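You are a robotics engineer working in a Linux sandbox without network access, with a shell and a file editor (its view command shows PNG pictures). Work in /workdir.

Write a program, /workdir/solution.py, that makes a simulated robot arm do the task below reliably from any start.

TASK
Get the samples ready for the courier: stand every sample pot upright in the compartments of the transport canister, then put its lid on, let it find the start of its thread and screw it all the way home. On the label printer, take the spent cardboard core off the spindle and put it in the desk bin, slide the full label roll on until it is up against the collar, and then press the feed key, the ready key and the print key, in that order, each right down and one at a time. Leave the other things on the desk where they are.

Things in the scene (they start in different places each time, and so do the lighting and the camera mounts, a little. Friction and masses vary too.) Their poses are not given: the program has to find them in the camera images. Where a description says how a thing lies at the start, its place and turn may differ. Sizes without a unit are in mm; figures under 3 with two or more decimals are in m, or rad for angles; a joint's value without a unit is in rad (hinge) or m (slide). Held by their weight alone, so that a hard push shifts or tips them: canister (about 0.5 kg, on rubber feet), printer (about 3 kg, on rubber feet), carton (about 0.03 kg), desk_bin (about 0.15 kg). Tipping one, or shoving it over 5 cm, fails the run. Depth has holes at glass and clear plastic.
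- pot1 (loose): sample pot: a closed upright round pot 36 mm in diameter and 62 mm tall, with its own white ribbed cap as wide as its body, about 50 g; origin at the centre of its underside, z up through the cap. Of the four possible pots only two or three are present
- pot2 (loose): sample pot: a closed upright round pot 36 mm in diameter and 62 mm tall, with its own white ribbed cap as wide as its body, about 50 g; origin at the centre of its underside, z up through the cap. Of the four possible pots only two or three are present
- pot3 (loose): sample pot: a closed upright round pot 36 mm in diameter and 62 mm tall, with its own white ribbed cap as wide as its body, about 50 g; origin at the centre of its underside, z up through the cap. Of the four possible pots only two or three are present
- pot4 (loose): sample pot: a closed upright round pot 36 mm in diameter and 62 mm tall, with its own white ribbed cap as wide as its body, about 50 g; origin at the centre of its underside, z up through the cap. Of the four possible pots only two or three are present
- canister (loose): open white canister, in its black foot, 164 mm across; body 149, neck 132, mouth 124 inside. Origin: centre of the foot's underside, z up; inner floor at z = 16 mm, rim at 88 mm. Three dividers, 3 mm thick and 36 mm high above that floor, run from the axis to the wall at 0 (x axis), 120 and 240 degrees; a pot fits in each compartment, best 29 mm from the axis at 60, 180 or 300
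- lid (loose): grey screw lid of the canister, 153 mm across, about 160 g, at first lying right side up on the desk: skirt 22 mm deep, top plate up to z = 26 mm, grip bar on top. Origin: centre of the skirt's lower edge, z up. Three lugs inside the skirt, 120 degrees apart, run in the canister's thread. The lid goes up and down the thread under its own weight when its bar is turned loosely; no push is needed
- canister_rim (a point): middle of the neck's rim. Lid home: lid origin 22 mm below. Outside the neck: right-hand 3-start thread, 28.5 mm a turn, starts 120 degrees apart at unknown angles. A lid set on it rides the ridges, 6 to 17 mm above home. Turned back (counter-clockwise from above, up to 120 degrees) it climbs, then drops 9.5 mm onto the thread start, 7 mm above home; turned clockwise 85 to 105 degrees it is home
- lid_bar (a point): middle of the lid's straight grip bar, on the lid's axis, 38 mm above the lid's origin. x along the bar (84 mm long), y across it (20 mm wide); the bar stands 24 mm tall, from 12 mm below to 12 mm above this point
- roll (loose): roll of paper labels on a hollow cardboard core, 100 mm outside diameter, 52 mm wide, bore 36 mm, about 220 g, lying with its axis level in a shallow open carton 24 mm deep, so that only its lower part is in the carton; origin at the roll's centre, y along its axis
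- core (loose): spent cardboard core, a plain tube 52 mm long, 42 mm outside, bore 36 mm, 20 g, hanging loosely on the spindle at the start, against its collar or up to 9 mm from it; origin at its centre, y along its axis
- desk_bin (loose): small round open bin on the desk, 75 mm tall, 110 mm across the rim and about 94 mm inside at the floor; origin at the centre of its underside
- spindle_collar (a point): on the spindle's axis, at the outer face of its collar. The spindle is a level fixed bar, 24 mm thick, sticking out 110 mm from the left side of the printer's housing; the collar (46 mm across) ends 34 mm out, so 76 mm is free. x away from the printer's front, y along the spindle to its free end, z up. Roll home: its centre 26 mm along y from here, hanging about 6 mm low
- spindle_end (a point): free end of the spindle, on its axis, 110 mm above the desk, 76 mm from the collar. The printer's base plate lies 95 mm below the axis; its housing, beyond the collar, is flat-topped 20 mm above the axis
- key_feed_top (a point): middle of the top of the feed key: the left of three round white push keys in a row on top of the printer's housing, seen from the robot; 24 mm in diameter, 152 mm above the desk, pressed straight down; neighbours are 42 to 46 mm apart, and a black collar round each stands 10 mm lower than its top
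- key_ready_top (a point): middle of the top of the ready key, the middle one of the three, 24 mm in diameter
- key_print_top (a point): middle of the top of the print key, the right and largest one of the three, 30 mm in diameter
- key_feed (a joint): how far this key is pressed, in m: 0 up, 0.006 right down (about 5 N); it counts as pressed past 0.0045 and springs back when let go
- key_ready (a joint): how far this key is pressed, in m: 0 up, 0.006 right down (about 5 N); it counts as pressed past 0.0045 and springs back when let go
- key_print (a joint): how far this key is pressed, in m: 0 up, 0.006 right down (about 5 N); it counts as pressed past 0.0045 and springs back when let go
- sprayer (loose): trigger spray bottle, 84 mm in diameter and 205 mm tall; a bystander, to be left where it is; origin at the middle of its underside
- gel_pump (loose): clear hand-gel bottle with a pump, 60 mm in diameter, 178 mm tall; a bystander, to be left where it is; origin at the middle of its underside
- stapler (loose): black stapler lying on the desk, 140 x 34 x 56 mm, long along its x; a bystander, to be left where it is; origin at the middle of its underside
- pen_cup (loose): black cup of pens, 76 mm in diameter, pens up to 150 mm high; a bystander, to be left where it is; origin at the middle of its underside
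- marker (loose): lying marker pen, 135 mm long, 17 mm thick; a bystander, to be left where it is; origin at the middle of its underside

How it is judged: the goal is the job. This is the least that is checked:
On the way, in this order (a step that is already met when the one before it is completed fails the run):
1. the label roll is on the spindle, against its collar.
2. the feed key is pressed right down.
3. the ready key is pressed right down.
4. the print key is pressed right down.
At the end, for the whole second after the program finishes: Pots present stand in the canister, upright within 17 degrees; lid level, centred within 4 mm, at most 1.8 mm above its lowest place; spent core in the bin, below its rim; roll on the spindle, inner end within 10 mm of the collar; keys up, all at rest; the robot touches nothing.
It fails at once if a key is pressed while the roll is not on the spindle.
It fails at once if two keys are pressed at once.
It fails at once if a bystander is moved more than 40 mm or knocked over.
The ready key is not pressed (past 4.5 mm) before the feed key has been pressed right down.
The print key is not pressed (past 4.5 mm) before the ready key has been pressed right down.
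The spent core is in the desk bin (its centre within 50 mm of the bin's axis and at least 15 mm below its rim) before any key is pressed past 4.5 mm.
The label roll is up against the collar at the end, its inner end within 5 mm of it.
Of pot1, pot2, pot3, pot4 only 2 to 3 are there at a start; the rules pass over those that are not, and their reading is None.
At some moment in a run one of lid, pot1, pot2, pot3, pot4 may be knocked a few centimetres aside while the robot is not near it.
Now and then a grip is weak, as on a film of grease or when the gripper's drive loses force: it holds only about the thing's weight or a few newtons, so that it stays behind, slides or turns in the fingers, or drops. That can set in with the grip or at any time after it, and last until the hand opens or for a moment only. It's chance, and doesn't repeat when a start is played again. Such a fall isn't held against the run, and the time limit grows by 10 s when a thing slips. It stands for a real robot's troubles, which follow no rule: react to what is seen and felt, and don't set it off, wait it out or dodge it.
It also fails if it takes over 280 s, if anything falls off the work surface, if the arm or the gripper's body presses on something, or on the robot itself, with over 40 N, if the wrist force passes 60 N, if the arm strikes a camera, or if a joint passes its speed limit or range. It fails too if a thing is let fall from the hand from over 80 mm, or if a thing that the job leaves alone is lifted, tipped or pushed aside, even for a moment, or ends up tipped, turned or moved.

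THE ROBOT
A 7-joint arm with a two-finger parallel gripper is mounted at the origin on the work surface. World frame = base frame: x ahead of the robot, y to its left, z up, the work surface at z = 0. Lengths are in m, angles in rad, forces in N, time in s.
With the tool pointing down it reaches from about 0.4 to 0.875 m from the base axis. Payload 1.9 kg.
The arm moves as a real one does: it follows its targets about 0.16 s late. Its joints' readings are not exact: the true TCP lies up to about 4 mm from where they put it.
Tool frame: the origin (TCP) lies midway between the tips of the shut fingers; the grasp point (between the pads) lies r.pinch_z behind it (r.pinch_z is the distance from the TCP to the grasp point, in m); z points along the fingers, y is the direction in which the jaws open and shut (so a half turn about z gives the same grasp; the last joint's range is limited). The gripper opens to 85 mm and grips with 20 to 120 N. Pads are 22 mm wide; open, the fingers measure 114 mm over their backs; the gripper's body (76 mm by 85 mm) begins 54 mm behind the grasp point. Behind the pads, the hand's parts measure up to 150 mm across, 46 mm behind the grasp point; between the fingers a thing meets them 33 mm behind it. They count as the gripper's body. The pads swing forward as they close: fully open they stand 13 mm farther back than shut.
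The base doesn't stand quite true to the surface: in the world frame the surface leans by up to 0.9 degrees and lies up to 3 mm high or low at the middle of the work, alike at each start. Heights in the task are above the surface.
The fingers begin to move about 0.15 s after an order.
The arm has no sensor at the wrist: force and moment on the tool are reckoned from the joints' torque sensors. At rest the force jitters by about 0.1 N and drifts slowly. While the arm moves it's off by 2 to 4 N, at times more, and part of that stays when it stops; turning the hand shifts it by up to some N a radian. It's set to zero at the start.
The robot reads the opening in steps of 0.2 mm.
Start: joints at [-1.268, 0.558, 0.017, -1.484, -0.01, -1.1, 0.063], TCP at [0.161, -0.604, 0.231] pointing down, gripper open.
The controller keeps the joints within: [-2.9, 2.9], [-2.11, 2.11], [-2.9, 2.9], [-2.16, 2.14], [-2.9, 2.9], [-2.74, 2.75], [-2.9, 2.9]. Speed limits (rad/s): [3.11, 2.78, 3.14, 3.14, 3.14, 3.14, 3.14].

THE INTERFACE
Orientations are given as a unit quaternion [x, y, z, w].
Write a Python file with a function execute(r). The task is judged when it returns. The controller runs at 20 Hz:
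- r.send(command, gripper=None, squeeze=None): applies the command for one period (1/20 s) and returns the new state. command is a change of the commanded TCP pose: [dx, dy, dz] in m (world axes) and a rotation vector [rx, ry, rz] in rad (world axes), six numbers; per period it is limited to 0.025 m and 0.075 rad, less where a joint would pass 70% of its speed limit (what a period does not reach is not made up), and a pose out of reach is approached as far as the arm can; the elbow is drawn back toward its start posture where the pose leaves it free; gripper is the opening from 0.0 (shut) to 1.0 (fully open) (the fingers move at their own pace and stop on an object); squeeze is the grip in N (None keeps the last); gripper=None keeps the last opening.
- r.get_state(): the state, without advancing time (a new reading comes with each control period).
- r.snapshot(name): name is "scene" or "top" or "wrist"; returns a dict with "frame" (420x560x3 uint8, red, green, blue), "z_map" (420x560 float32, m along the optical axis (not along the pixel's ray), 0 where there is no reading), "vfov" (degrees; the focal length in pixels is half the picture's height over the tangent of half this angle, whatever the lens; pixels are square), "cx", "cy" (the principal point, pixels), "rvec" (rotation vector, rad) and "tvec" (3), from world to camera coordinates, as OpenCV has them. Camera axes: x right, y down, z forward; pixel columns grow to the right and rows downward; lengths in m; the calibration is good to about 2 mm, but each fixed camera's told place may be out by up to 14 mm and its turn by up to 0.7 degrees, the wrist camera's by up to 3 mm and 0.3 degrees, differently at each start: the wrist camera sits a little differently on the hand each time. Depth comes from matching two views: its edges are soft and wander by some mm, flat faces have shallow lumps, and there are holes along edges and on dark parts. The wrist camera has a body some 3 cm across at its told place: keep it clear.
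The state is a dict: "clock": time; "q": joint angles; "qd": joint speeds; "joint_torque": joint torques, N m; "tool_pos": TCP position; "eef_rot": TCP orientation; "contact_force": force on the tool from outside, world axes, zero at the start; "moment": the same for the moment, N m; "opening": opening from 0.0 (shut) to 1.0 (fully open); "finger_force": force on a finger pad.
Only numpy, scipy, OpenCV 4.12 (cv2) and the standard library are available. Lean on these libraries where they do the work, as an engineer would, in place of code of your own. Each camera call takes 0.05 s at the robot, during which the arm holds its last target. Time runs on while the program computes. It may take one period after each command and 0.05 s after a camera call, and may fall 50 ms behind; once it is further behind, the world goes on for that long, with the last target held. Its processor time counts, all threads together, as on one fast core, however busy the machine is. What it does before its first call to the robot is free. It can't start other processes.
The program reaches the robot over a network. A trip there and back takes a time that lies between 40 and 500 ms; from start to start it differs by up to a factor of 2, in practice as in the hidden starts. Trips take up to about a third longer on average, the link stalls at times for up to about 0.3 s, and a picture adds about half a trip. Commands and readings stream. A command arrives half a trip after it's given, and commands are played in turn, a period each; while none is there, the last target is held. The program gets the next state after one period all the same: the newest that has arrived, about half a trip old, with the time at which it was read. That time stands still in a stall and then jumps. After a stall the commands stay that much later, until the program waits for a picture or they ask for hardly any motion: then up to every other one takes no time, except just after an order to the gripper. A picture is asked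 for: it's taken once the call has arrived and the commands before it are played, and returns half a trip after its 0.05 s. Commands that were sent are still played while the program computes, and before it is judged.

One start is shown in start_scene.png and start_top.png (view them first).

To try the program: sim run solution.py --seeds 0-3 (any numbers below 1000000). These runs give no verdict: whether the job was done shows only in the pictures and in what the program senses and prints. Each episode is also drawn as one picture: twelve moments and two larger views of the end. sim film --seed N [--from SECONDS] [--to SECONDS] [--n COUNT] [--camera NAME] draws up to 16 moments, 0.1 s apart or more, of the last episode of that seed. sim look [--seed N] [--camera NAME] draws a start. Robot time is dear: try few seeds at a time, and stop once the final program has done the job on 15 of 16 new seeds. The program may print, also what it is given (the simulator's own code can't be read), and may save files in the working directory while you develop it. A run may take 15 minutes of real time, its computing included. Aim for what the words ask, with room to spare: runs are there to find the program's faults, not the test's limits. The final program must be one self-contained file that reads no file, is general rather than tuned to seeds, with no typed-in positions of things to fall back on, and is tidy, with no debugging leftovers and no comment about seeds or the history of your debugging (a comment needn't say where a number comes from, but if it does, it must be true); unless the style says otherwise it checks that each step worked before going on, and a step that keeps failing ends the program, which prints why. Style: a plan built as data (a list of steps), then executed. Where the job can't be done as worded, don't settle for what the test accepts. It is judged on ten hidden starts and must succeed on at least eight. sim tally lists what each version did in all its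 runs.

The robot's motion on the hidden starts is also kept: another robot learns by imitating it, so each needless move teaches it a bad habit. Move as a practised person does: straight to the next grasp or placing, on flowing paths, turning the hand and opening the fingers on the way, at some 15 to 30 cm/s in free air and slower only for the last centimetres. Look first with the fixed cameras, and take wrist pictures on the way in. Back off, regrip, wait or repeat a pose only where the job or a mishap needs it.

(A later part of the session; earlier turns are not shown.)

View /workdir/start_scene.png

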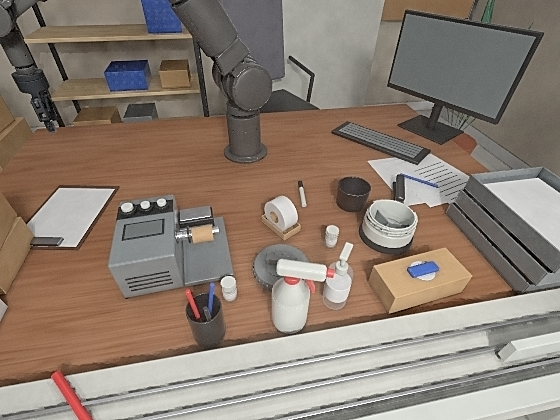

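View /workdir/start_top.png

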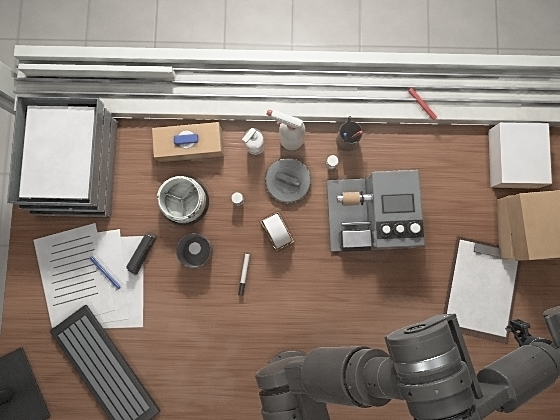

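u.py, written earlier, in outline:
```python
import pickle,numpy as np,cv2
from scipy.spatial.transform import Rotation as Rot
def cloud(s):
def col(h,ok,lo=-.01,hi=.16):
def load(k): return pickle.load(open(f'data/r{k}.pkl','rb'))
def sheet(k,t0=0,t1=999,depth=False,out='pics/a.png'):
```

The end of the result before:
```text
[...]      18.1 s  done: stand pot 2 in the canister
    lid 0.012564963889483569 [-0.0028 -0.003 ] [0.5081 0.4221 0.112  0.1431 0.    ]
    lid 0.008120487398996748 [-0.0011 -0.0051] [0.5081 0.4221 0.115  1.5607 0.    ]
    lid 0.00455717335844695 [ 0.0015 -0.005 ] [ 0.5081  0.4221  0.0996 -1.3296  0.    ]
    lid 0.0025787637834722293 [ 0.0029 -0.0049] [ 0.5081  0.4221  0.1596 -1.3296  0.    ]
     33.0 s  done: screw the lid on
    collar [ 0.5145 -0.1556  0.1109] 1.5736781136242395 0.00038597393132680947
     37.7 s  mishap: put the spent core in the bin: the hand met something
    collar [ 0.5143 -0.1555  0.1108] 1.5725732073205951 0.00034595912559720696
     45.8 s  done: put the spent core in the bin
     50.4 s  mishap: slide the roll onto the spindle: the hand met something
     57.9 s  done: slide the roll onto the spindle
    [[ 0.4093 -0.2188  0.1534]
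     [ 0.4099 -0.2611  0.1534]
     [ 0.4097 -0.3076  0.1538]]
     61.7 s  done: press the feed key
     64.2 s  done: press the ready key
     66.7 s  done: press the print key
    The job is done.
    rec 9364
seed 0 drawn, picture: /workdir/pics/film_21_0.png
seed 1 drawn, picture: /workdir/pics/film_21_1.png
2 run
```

```bash
cd /workdir; python3 -c "
from u import *
sheet('9364',28,70);trace('5964',26,32.4,3);print();trace('9364',26.5,32,2);print();trace('9364',36.7,37.4);print();trace('9364',49.4,50.1);print();trace('9364',54.4,57.4,2);print();trace('9364',59.8,61.7,2)"
```

View /workdir/pics/a.png

```text
26.02 [661.3 -25.1 107.8] [-0.2 -0.3  7. ] yaw -33 F [-6.9  0.1  2.1] Mz 0.22 g 25 25.1 0
26.18 [661.3 -25.1 108.4] [ 0.1 -0.   4.5] yaw -30 F [-7.5 -2.   0. ] Mz 0.20 g 25 25.1 0
26.32 [661.3 -25.1 109.3] [3.  1.9 2.5] yaw -25 F [-10.3  -2.2  -1.3] Mz 0.26 g 25 25.1 0
26.48 [661.3 -25.1 110.3] [ 2.9  1.4 -0.3] yaw -18 F [-14.1  -3.5  18.9] Mz -0.28 g 25 25.1 14
26.62 [661.3 -25.1 111.2] [ 3.7  2.  -0.7] yaw -9 F [-15.   -2.7  13.1] Mz -0.19 g 25 25.1 16
26.77 [661.3 -25.1 112.2] [ 4.   2.2 -1. ] yaw -1 F [-14.8  -4.4  15.3] Mz -0.23 g 25 25.1 16
26.92 [661.3 -25.1 113.1] [ 4.1  2.4 -1.2] yaw 7 F [-16.4  -3.8  12.6] Mz -0.10 g 25 25.1 16
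26.92 [661.3 -25.1 114.1] [ 4.1  2.4 -2.2] yaw 7 F [-16.4  -3.8  12.6] Mz -0.10 g 25 25.1 16
27.23 [661.3 -25.1 115. ] [ 4.1  2.6 -2. ] yaw 21 F [-13.7  -5.1   8.8] Mz 0.20 g 25 25.1 10
27.38 [661.3 -25.1 116. ] [ 4.1  2.3 -2.6] yaw 25 F [-13.1  -8.1  10.1] Mz 0.09 g 25 25.1 12
27.52 [661.3 -25.1 116.9] [ 3.8  2.3 -2.9] yaw 33 F [-14.4  -8.1   8.5] Mz 0.30 g 25 25.1 10
27.68 [661.3 -25.1 117.5] [ 4.2  2.5 -2.7] yaw 41 F [-12.1  -9.7   3.6] Mz 0.47 g 25 25.1 7
27.82 [661.3 -25.1 117.7] [ 3.9  2.6 -2.7] yaw 49 F [-11.  -10.9  -2.2] Mz 0.74 g 25 25.1 0
28.33 [661.3 -25.1 116.4] [2.7 2.8 0.9] yaw 63 F [ -8.2 -12.9  -1.1] Mz 0.73 g 25 25.1 0
28.48 [661.3 -25.1 112.5] [ 1.2 -1.7  5.6] yaw 63 F [ -7.6 -10.4  -0.1] Mz 0.65 g 25 25.1 1
28.63 [661.3 -25.1 106.8] [-3.4 -3.5 10. ] yaw 59 F [ -6.3 -11.5  -0.1] Mz 0.63 g 25 25.1 0
28.78 [661.3 -25.1 104.5] [-4.7 -3.2  9.1] yaw 54 F [ -9.1 -10.6   1. ] Mz 0.67 g 25 25.1 0
28.93 [661.3 -25.1 104.4] [-4.7 -3.1  4.3] yaw 46 F [ -6.6 -13.5   3.9] Mz 0.77 g 25 25.1 2
29.08 [661.3 -25.1 104.3] [-3.4 -3.2  3.7] yaw 39 F [ -6.1 -11.6   3.4] Mz 0.75 g 25 25.1 2
29.23 [661.3 -25.1 104.2] [-3.9 -2.8  3.4] yaw 31 F [-7.2 -9.7  0.6] Mz 0.72 g 25 25.1 2
29.38 [661.3 -25.1 104.1] [-4.2 -2.7  2.9] yaw 23 F [-10.6  -7.9  -1.9] Mz 0.59 g 25 25.1 0
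29.53 [661.3 -25.1 104. ] [-4.2 -2.5  2.5] yaw 16 F [-12.6  -4.3  -1.6] Mz 0.65 g 25 25.1 1
29.68 [661.3 -25.1 103.9] [-3.6 -2.5  2.5] yaw 8 F [-8.9 -4.5 -2. ] Mz 0.42 g 25 25.1 1
29.83 [661.3 -25.1 103.8] [-3.6 -2.1  2.5] yaw 0 F [-9.5 -1.8 -0.9] Mz 0.43 g 25 25.1 2
29.98 [661.3 -25.1 103.7] [-3.7 -2.1  2.4] yaw -8 F [-8.6 -1.9 -1.2] Mz 0.36 g 25 25.1 1
30.13 [661.3 -25.1 103.6] [-3.5 -2.1  2.5] yaw -15 F [-8.2  1.2  0.3] Mz 0.40 g 25 25.1 2
30.15 [661.3 -25.1 103.5] [-3.5 -2.   2.6] yaw -16 F [-7.8  0.8 -0.3] Mz 0.37 g 25 25.1 3
30.43 [661.3 -25.1 103.4] [-3.6 -2.   2.2] yaw -27 F [-5.7 -1.  -2.6] Mz 0.17 g 25 25.1 1
30.58 [661.3 -25.1 103.3] [-2.8 -1.7  2.5] yaw -32 F [-7.3  0.4 -0.4] Mz 0.25 g 25 25.1 2
30.73 [661.3 -25.1 103.2] [-2.7 -1.4  2.4] yaw -39 F [-6.9  2.8  0.1] Mz 0.29 g 25 25.1 2
30.88 [661.3 -25.1 103.1] [-2.9 -1.6  2.3] yaw -46 F [-6.9  0.6 -0.5] Mz 0.19 g 25 25.1 3
31.03 [661.3 -25.1 103. ] [-2.9 -1.4  2.1] yaw -54 F [-2.7  0.3 -4.1] Mz 0.09 g 25 25.1 2
31.18 [661.3 -25.1 102.9] [-2.8 -1.6  2.1] yaw -62 F [-1.2  2.3 -4. ] Mz 0.15 g 25 25.1 2
31.33 [661.3 -25.1 102.8] [-3.2 -2.   1.9] yaw -69 F [-1.4 -0.  -4.4] Mz 0.09 g 25 25.1 3
31.48 [661.3 -25.1 102.7] [-3.2 -2.1  1.8] yaw -77 F [-0.2  0.3 -4.9] Mz 0.09 g 25 25.1 2
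31.63 [661.3 -25.1 102.7] [-3.2 -2.1  1.8] yaw -85 F [-0.3  0.3 -3.5] Mz 0.08 g 25 25.1 3
31.78 [661.3 -25.1 102.6] [-3.2 -2.1  1.8] yaw -93 F [ 2.1  0.  -4.5] Mz 0.11 g 25 25.1 2
32.28 [661.3 -25.1 102.6] [-3.  -1.1  1.3] yaw -106 F [ 4.1 -1.6 -0.8] Mz 0.05 g 40 25.1 1

26.53 [508.1 422.2 106. ] [-0.9 -1.   4. ] yaw 10 F [ 3.1  6.9 -0.5] Mz 0.63 g 25 25.1 0
26.63 [508.1 422.2 106.7] [-0.9  1.4  2.3] yaw 13 F [1.6 8.  0.8] Mz 0.72 g 25 25.1 0
26.73 [508.1 422.2 107.3] [0.4 3.1 1.4] yaw 17 F [0.2 4.9 1.8] Mz 0.55 g 25 25.1 1
26.83 [508.1 422.2 108. ] [ 0.9  3.  -0.6] yaw 22 F [0.6 5.6 6.6] Mz 0.70 g 25 25.1 3
26.93 [508.1 422.2 108.6] [ 1.4  3.2 -1.3] yaw 27 F [-2.5  3.9 14.8] Mz 0.21 g 25 25.1 14
27.03 [508.1 422.2 109.3] [ 1.5  3.2 -1.4] yaw 33 F [-0.9  7.3 13.4] Mz 0.49 g 25 25.1 11
27.13 [508.1 422.2 110. ] [ 1.7  3.3 -1.6] yaw 38 F [-0.9  4.7  9.6] Mz 0.31 g 25 25.1 10
27.23 [508.1 422.2 110.6] [ 1.5  3.8 -1.8] yaw 44 F [-2.6  8.2  9. ] Mz 0.49 g 25 25.1 10
27.33 [508.1 422.2 111.3] [ 1.6  4.1 -2. ] yaw 49 F [-2.2  7.9  7.9] Mz 0.44 g 25 25.1 10
27.43 [508.1 422.2 111.9] [ 1.8  4.3 -2.3] yaw 55 F [-3.6  8.   7.5] Mz 0.58 g 25 25.1 8
27.53 [508.1 422.2 112.6] [ 1.7  4.7 -2.4] yaw 60 F [-4.9 10.1  4.8] Mz 0.67 g 25 25.1 7
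27.63 [508.1 422.2 113.3] [ 1.3  4.8 -2.6] yaw 66 F [-3.4  8.9  3.9] Mz 0.50 g 25 25.1 7
27.73 [508.1 422.2 113.8] [ 1.3  4.6 -2.6] yaw 72 F [-3.8 10.5  4. ] Mz 0.65 g 25 25.1 5
27.83 [508.1 422.2 114.1] [ 1.3  5.  -2.5] yaw 77 F [-3.7 11.  -0.5] Mz 0.64 g 25 25.1 3
27.93 [508.1 422.2 114.3] [ 1.   5.  -2.3] yaw 82 F [-4.7 12.2 -1.4] Mz 0.78 g 25 25.1 0
28.23 [508.1 422.2 114.2] [ 0.8  4.6 -1.2] yaw 89 F [-2.2 10.6 -3.1] Mz 0.45 g 25 25.1 1
28.32 [508.1 422.2 113. ] [-0.4  3.4  0.6] yaw 89 F [-2.7 10.4 -1.9] Mz 0.47 g 25 25.1 0
28.43 [508.1 422.2 110.6] [-0.4  2.8  3.9] yaw 89 F [-4.6 10.8 -0.7] Mz 0.49 g 25 25.1 0
28.52 [508.1 422.2 107.1] [ 1.7 -1.5  7.5] yaw 88 F [-6.5 14.6 -0.1] Mz 0.69 g 25 25.1 1
28.62 [508.1 422.2 103.1] [ 0.2 -5.  10.8] yaw 86 F [-4.4 11.  -0.3] Mz 0.68 g 25 25.1 0
28.73 [508.1 422.2 100.9] [-1.5 -6.6 10.4] yaw 82 F [-3.9 12.3 -1. ] Mz 0.69 g 25 25.1 0
28.82 [508.1 422.2 100.8] [-1.7 -6.4  6.9] yaw 78 F [-4.  12.  -0.2] Mz 0.78 g 25 25.1 0
28.93 [508.1 422.2 100.8] [-2.  -6.5  3.8] yaw 73 F [-2.5 12.5 -1.6] Mz 0.77 g 25 25.1 0
29.02 [508.1 422.2 100.7] [-2.  -6.6  2.7] yaw 68 F [-1.6 12.8  1.7] Mz 0.80 g 25 25.1 0
29.12 [508.1 422.2 100.6] [-2.  -6.5  2.5] yaw 62 F [-0.9 13.7 -1.7] Mz 0.86 g 25 25.1 0
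29.23 [508.1 422.2 100.6] [-2.  -6.4  2.4] yaw 57 F [-1.5 11.3  0.5] Mz 0.80 g 25 25.1 0
29.32 [508.1 422.2 100.5] [-2.  -6.2  2.3] yaw 52 F [-4.2  9.3 -0.3] Mz 0.82 g 25 25.1 1
29.43 [508.1 422.2 100.4] [-2.  -5.8  2.2] yaw 47 F [-4.2  9.7  1.7] Mz 0.88 g 25 25.1 3
29.52 [508.1 422.2 100.4] [-1.9 -5.4  2.2] yaw 42 F [-2.6 10.8  2.1] Mz 0.93 g 25 25.1 2
29.62 [508.1 422.2 100.3] [-1.5 -5.   2.2] yaw 36 F [-2.4  8.9 -1.3] Mz 0.77 g 25 25.1 2
29.73 [508.1 422.2 100.2] [-1.4 -5.   2. ] yaw 31 F [-2.   9.2 -2.5] Mz 0.77 g 25 25.1 3
29.82 [508.1 422.2 100.1] [-1.6 -4.9  1.9] yaw 26 F [-0.4  9.9 -2.8] Mz 0.82 g 25 25.1 3
29.93 [508.1 422.2 100.1] [-1.5 -4.9  1.9] yaw 21 F [ 0.5 11.1 -2.1] Mz 0.89 g 25 25.1 2
30.02 [508.1 422.2 100. ] [-1.2 -4.9  2. ] yaw 16 F [-0.1  8.  -2.5] Mz 0.66 g 25 25.1 3
30.12 [508.1 422.2  99.9] [-1.2 -5.1  1.9] yaw 10 F [ 1.   9.7 -3.5] Mz 0.87 g 25 25.1 3
30.23 [508.1 422.2  99.9] [-1.3 -5.3  1.8] yaw 5 F [ 3.3 10.8 -6.2] Mz 1.02 g 25 25.1 3
30.32 [508.1 422.2  99.8] [-1.3 -5.4  1.7] yaw -0 F [ 0.7  8.2 -4.8] Mz 0.74 g 25 25.1 3
30.43 [508.1 422.2  99.7] [-1.2 -5.4  1.8] yaw -5 F [ 5.3  8.9 -4.5] Mz 0.93 g 25 25.1 3
30.52 [508.1 422.2  99.7] [-1.2 -5.4  1.8] yaw -10 F [ 3.4  7.9 -4.3] Mz 0.78 g 25 25.1 3
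30.62 [508.1 422.2  99.6] [-1.2 -5.4  1.8] yaw -16 F [ 2.6  5.8 -5.4] Mz 0.58 g 25 25.1 3
30.73 [508.1 422.2  99.5] [-1.2 -5.5  1.8] yaw -21 F [ 4.   7.3 -4.7] Mz 0.75 g 25 25.1 3
30.82 [508.1 422.2  99.4] [-1.2 -5.5  1.8] yaw -26 F [ 4.9  4.8 -4.2] Mz 0.63 g 25 25.1 3
30.93 [508.1 422.2  99.4] [-1.2 -5.5  1.8] yaw -31 F [ 3.5  4.5 -5.3] Mz 0.54 g 25 25.1 3
31.02 [508.1 422.2  99.3] [-1.2 -5.5  1.8] yaw -37 F [ 2.5  3.3 -5.6] Mz 0.41 g 25 25.1 3
31.12 [508.1 422.2  99.2] [-1.2 -5.6  1.8] yaw -42 F [ 1.8  3.5 -3.9] Mz 0.35 g 25 25.1 3
31.23 [508.1 422.2  99.2] [-1.1 -5.6  1.8] yaw -47 F [ 2.1  3.2 -4.2] Mz 0.34 g 25 25.1 3
31.32 [508.1 422.2  99.1] [-1.2 -5.6  1.8] yaw -52 F [ 1.1  2.  -6. ] Mz 0.21 g 25 25.1 3
31.43 [508.1 422.2  99. ] [-1.2 -5.6  1.8] yaw -57 F [ 1.9  2.1 -3. ] Mz 0.27 g 25 25.1 3
31.52 [508.1 422.2  99. ] [-1.1 -5.6  1.7] yaw -63 F [ 0.6  1.8 -5.3] Mz 0.14 g 25 25.1 3
31.62 [508.1 422.2  99. ] [-1.1 -5.7  1.6] yaw -67 F [-0.1  2.4 -3.6] Mz 0.08 g 25 25.1 3
31.73 [508.1 422.2  99. ] [-1.1 -5.8  1.5] yaw -71 F [-0.2  2.1 -5. ] Mz 0.07 g 25 25.1 3

36.74 [ 514.4 -125.5   92.2] [ 0.9 -1.4  9.4] yaw -90 F [-1.  -0.   1.4] Mz -0.08 g 0 62.1 0
36.78 [ 514.4 -125.5   92.2] [ 0.8 -1.2  7.2] yaw -90 F [ 1.   0.  -0.4] Mz 0.08 g 0 62.1 0
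36.84 [ 514.4 -125.5   92.2] [ 0.6 -1.   4.7] yaw -90 F [-1.2 -1.1  0.6] Mz -0.07 g 0 62.1 0
36.89 [ 514.4 -125.5   92.2] [ 0.5 -0.8  3.2] yaw -90 F [-2.1 -1.2  1.1] Mz -0.14 g 0 62.1 0
36.94 [ 514.4 -125.5   92.2] [ 0.4 -0.5  2.3] yaw -90 F [-0.6 -1.3  1.5] Mz -0.01 g 0 61.4 0
36.99 [ 514.4 -125.5   92.2] [ 0.4 -0.3  1.8] yaw -90 F [-0.9 -1.2  1.5] Mz -0.05 g 0 55.0 0
37.04 [ 514.4 -125.5   92.2] [ 0.4 -0.1  1.5] yaw -90 F [-0.2 -1.6  1.6] Mz 0.03 g 0 47.6 0
37.09 [ 514.4 -125.5   92.2] [0.3 0.2 1.2] yaw -90 F [-3.7 -1.  12.2] Mz -0.05 g 0 40.2 19
37.14 [ 514.4 -125.4   93. ] [0.3 0.1 0.4] yaw -90 F [-2.4 -1.3 14.6] Mz -0.01 g 0 40.2 20
37.19 [ 514.4 -125.2   95. ] [ 0.4 -0.1 -1.6] yaw -90 F [-4.1 -1.2 18. ] Mz 0.03 g 0 40.2 21
37.24 [ 514.4 -124.2   97.1] [ 0.4 -1.  -3.7] yaw -90 F [-6.2 -1.6 21.8] Mz 0.04 g 0 40.2 21
37.29 [ 514.4 -122.1   98. ] [ 0.5 -3.2 -4.8] yaw -90 F [-7.6 -1.4 26. ] Mz 0.08 g 0 40.2 22
37.34 [ 514.4 -118.4   98.2] [ 0.5 -6.9 -5. ] yaw -90 F [-9.5  0.8 30.1] Mz 0.10 g 0 40.2 27
37.39 [ 514.3 -125.1   94.4] [ 0.7 -0.1 -1.1] yaw -90 F [-7.6 -2.1 17.6] Mz 0.06 g 0 40.0 28

49.41 [527.7  33.4  77.1] [ 1.7 -0.7  7.1] yaw 20 F [ 1.7  7.  -1.1] Mz 0.57 g 0 76.1 0
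49.46 [527.7  33.4  77.1] [ 1.3 -0.6  4.9] yaw 20 F [1.8 7.6 0.1] Mz 0.62 g 0 76.1 0
49.51 [527.7  33.4  77.1] [ 1.  -0.5  3.4] yaw 20 F [1.5 7.5 0.3] Mz 0.62 g 0 76.1 0
49.56 [527.7  33.4  77.1] [ 0.7 -0.5  2.4] yaw 20 F [2.7 8.3 0.4] Mz 0.67 g 0 75.4 0
49.61 [527.7  33.4  77.1] [ 0.3 -0.4  1.8] yaw 20 F [2.5 8.9 1.8] Mz 0.73 g 0 69.2 0
49.66 [527.7  33.4  77.1] [-0.2 -0.5  1.4] yaw 20 F [1.9 9.  2.2] Mz 0.74 g 0 62.1 0
49.70 [527.7  33.4  77.1] [-0.6 -0.5  1.3] yaw 20 F [1.8 8.  1.8] Mz 0.67 g 0 56.1 0
49.76 [527.7  33.4  77.1] [-1.1 -0.5  1.1] yaw 20 F [ 2.3  8.5 13.6] Mz 0.63 g 0 51.3 23
49.81 [527.7  33.4  77.9] [-1.4 -0.5  0.3] yaw 20 F [ 3.9  8.7 14.5] Mz 0.64 g 0 51.3 23
49.86 [527.7  33.4  80.1] [-1.6 -0.5 -1.9] yaw 20 F [ 4.5  8.1 16.2] Mz 0.60 g 0 51.3 23
49.91 [527.7  33.3  83.7] [-1.9 -0.6 -5.6] yaw 20 F [ 5.   9.8 17.7] Mz 0.64 g 0 51.3 23
49.96 [527.7  33.3  88.4] [ -2.3  -0.5 -10.3] yaw 20 F [ 6.1  8.8 15.5] Mz 0.64 g 0 51.3 23
50.01 [527.7  33.1  94.4] [ -2.6  -0.4 -16.2] yaw 20 F [ 3.2 11.1 38.7] Mz 0.63 g 0 50.4 69
50.06 [525.2  33.4  79.5] [ 0.1 -0.6 -1. ] yaw 20 F [4.6 7.1 9.5] Mz 0.63 g 0 50.1 71

54.44 [514.1 -27.9 136.3] [ 2.5 13.4  0.6] yaw 5 F [ 2.4  7.6 -1.8] Mz 0.69 g 0 50.1 73
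54.73 [514.1 -29.2 136.2] [0.4 1.4 1.6] yaw 0 F [ 4.8  7.6 -4.3] Mz 0.74 g 0 50.1 73
54.83 [514.1 -35.1 136.2] [0.3 6.8 1.6] yaw 0 F [ 4.3  8.  -4.4] Mz 0.74 g 0 50.1 73
54.93 [514.1 -45.  136.2] [ 0.3 15.8  1.6] yaw 0 F [ 4.   9.8 -4.7] Mz 0.83 g 0 50.1 73
55.03 [514.1 -55.  136.2] [-0.  21.5  1.6] yaw -0 F [ 4.3 10.  -4.1] Mz 0.85 g 0 50.1 73
55.13 [514.1 -65.  136.2] [-0.7 23.1  1.6] yaw -0 F [ 2.9 10.1 -2.3] Mz 0.85 g 0 50.1 73
55.23 [514.1 -75.  136.2] [-0.6 22.7  2.1] yaw -0 F [ 1.6  9.  -3. ] Mz 0.75 g 0 50.1 73
55.33 [514.1 -84.9 136.2] [ 0.3 22.   2.9] yaw -0 F [ 3.3  8.1 -2. ] Mz 0.76 g 0 50.1 73
55.43 [514.2 -94.9 136.2] [ 0.1 23.3  2.4] yaw -0 F [ 1.7  7.8 -2. ] Mz 0.67 g 0 50.1 73
55.52 [ 514.2 -104.9  136.2] [ 0.  25.1  1.6] yaw -0 F [ 3.   9.2 -3.3] Mz 0.77 g 0 50.1 73
55.63 [ 514.2 -114.1  136.2] [-0.  23.5  1.1] yaw -0 F [ 2.6  9.6 -3.4] Mz 0.83 g 0 50.1 73
55.73 [ 514.2 -120.5  136.2] [ 0.  19.9  1. ] yaw -0 F [ 3.1  9.3 -1.4] Mz 0.82 g 0 50.1 73
55.83 [ 514.2 -123.4  136.2] [ 0.  14.1  1. ] yaw -0 F [ 2.4  7.5 -3.9] Mz 0.67 g 0 50.1 73
55.93 [ 514.2 -124.   136.2] [0.  6.5 0.9] yaw -0 F [ 2.   8.6 -2.7] Mz 0.76 g 0 50.1 73
56.03 [ 514.2 -125.1  136.2] [-0.1  3.2  0.8] yaw -0 F [ 3.   7.7 -2.3] Mz 0.73 g 0 50.1 73
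56.13 [ 514.2 -126.3  136.2] [-0.   2.6  0.9] yaw 0 F [ 2.7  9.8 -2.8] Mz 0.85 g 0 50.1 73
56.23 [ 514.2 -127.5  136.2] [0.1 2.9 0.9] yaw 0 F [ 2.5 10.2 -1.5] Mz 0.87 g 0 50.1 73
56.33 [ 514.2 -128.7  136.2] [0.1 2.9 1. ] yaw 0 F [ 2.2  9.7 -2.3] Mz 0.82 g 0 50.1 73
56.43 [ 514.2 -129.8  136.2] [0.1 2.8 1.1] yaw 0 F [ 2.5  9.4 -2.9] Mz 0.82 g 0 50.1 73
56.53 [ 514.2 -131.   136.2] [0.1 3.  1.2] yaw 0 F [ 4.1 14.  -2. ] Mz 0.84 g 0 50.1 73
56.63 [ 514.2 -131.   136.2] [0.1 3.  1.1] yaw 0 F [ 3.8 17.2 -1.4] Mz 0.80 g 0 50.1 73
56.73 [ 514.2 -131.   136.2] [0.1 2.9 0.7] yaw 0 F [ 3.4 20.  -0.5] Mz 0.77 g 0 50.1 73
56.83 [ 514.2 -131.   136.2] [0.2 2.9 0.5] yaw 0 F [ 2.9 20.   0. ] Mz 0.72 g 0 50.1 73
56.93 [ 514.2 -131.   136.2] [0.2 2.8 0.5] yaw 0 F [ 2.4 19.7  0.1] Mz 0.73 g 68 50.1 73
57.03 [ 514.2 -131.   136.2] [0.3 2.9 0.4] yaw 0 F [ 1.7 19.6 -0.3] Mz 0.73 g 68 50.1 73
57.13 [ 514.2 -131.   136.2] [0.1 1.4 0.6] yaw 0 F [ 2.7  7.9 -0.6] Mz 0.75 g 68 57.0 0
57.23 [ 514.2 -131.   136.2] [-0.1  0.2  0.6] yaw 0 F [ 2.5  8.9 -0.7] Mz 0.78 g 68 67.8 0
57.33 [ 514.2 -131.   139. ] [-0.3 -0.3 -2.2] yaw 0 F [ 3.4  9.1 -0.9] Mz 0.81 g 68 68.1 0

59.81 [ 409.3 -218.7  159. ] [-0.  -2.1 20.8] yaw -0 F [ 2.7  8.  -1.6] Mz 0.71 g 0 0.0 0
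59.91 [ 409.3 -218.7  155.5] [-1.4 -2.3 14.2] yaw -0 F [ 4.2  7.3 -0.6] Mz 0.68 g 0 0.0 0
60.01 [ 409.3 -218.7  154.4] [-1.8 -2.4  8.5] yaw -0 F [ 0.9  8.3 -0.7] Mz 0.70 g 0 0.0 0
60.11 [ 409.3 -218.7  153.2] [-1.1 -1.5  5.4] yaw -0 F [ 0.4  7.4 -0.1] Mz 0.60 g 0 0.0 0
60.21 [ 409.3 -218.7  151.8] [-0.5 -0.9  4.6] yaw 0 F [0.4 7.  0.2] Mz 0.57 g 0 0.0 0
60.31 [ 409.3 -218.7  150.3] [-0.2 -0.8  4.8] yaw 0 F [ 1.4  6.8 -0.1] Mz 0.57 g 0 0.0 0
60.41 [ 409.3 -218.7  148.9] [-0.  -0.6  4.9] yaw 0 F [0.8 6.9 0.6] Mz 0.56 g 0 0.0 0
60.51 [ 409.3 -218.7  147.5] [ 0.  -0.6  4.8] yaw 0 F [0.4 5.9 1.6] Mz 0.50 g 0 0.0 1
60.61 [ 409.3 -218.7  146. ] [ 0.  -0.6  4.7] yaw 0 F [0.3 7.  2. ] Mz 0.59 g 0 0.0 1
60.71 [ 409.3 -218.7  144.6] [ 0.  -0.6  4.7] yaw 0 F [1.5 6.3 3.5] Mz 0.57 g 0 0.0 2
60.81 [ 409.3 -218.7  143.8] [ 0.  -0.6  4.1] yaw 0 F [0.6 6.2 3. ] Mz 0.58 g 0 0.0 2
60.91 [ 409.3 -218.7  143.8] [ 0.  -0.6  2.7] yaw 0 F [-0.5  8.1 13.3] Mz 0.68 g 0 0.0 7
61.01 [ 409.3 -218.7  143.8] [ 0.  -0.7  2.4] yaw 0 F [-1.9 11.1 28.7] Mz 0.69 g 0 0.0 14
61.11 [ 409.3 -218.7  143.8] [ 0.1 -0.7  2.4] yaw 0 F [-3.2 11.6 29. ] Mz 0.68 g 0 0.0 14
61.21 [ 409.3 -218.7  143.8] [ 0.1 -0.7  2.3] yaw 0 F [-3.6 12.  29.2] Mz 0.67 g 0 0.0 15
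61.31 [ 409.3 -218.7  143.8] [ 0.1 -0.7  2.4] yaw 0 F [-3.7 12.1 29.2] Mz 0.66 g 0 0.0 15
61.41 [ 409.3 -218.7  146.7] [ 0.1 -0.7 -0.5] yaw 0 F [-3.8 12.3 29.2] Mz 0.67 g 0 0.0 15
61.51 [ 409.3 -218.7  155.3] [ 0.1 -0.7 -9.1] yaw 0 F [-3.8 12.1 29.3] Mz 0.65 g 0 0.0 15
61.61 [ 409.3 -218.7  163.9] [  0.   -0.7 -17.8] yaw 0 F [-2.4 11.8 28.5] Mz 0.69 g 0 0.0 14
```

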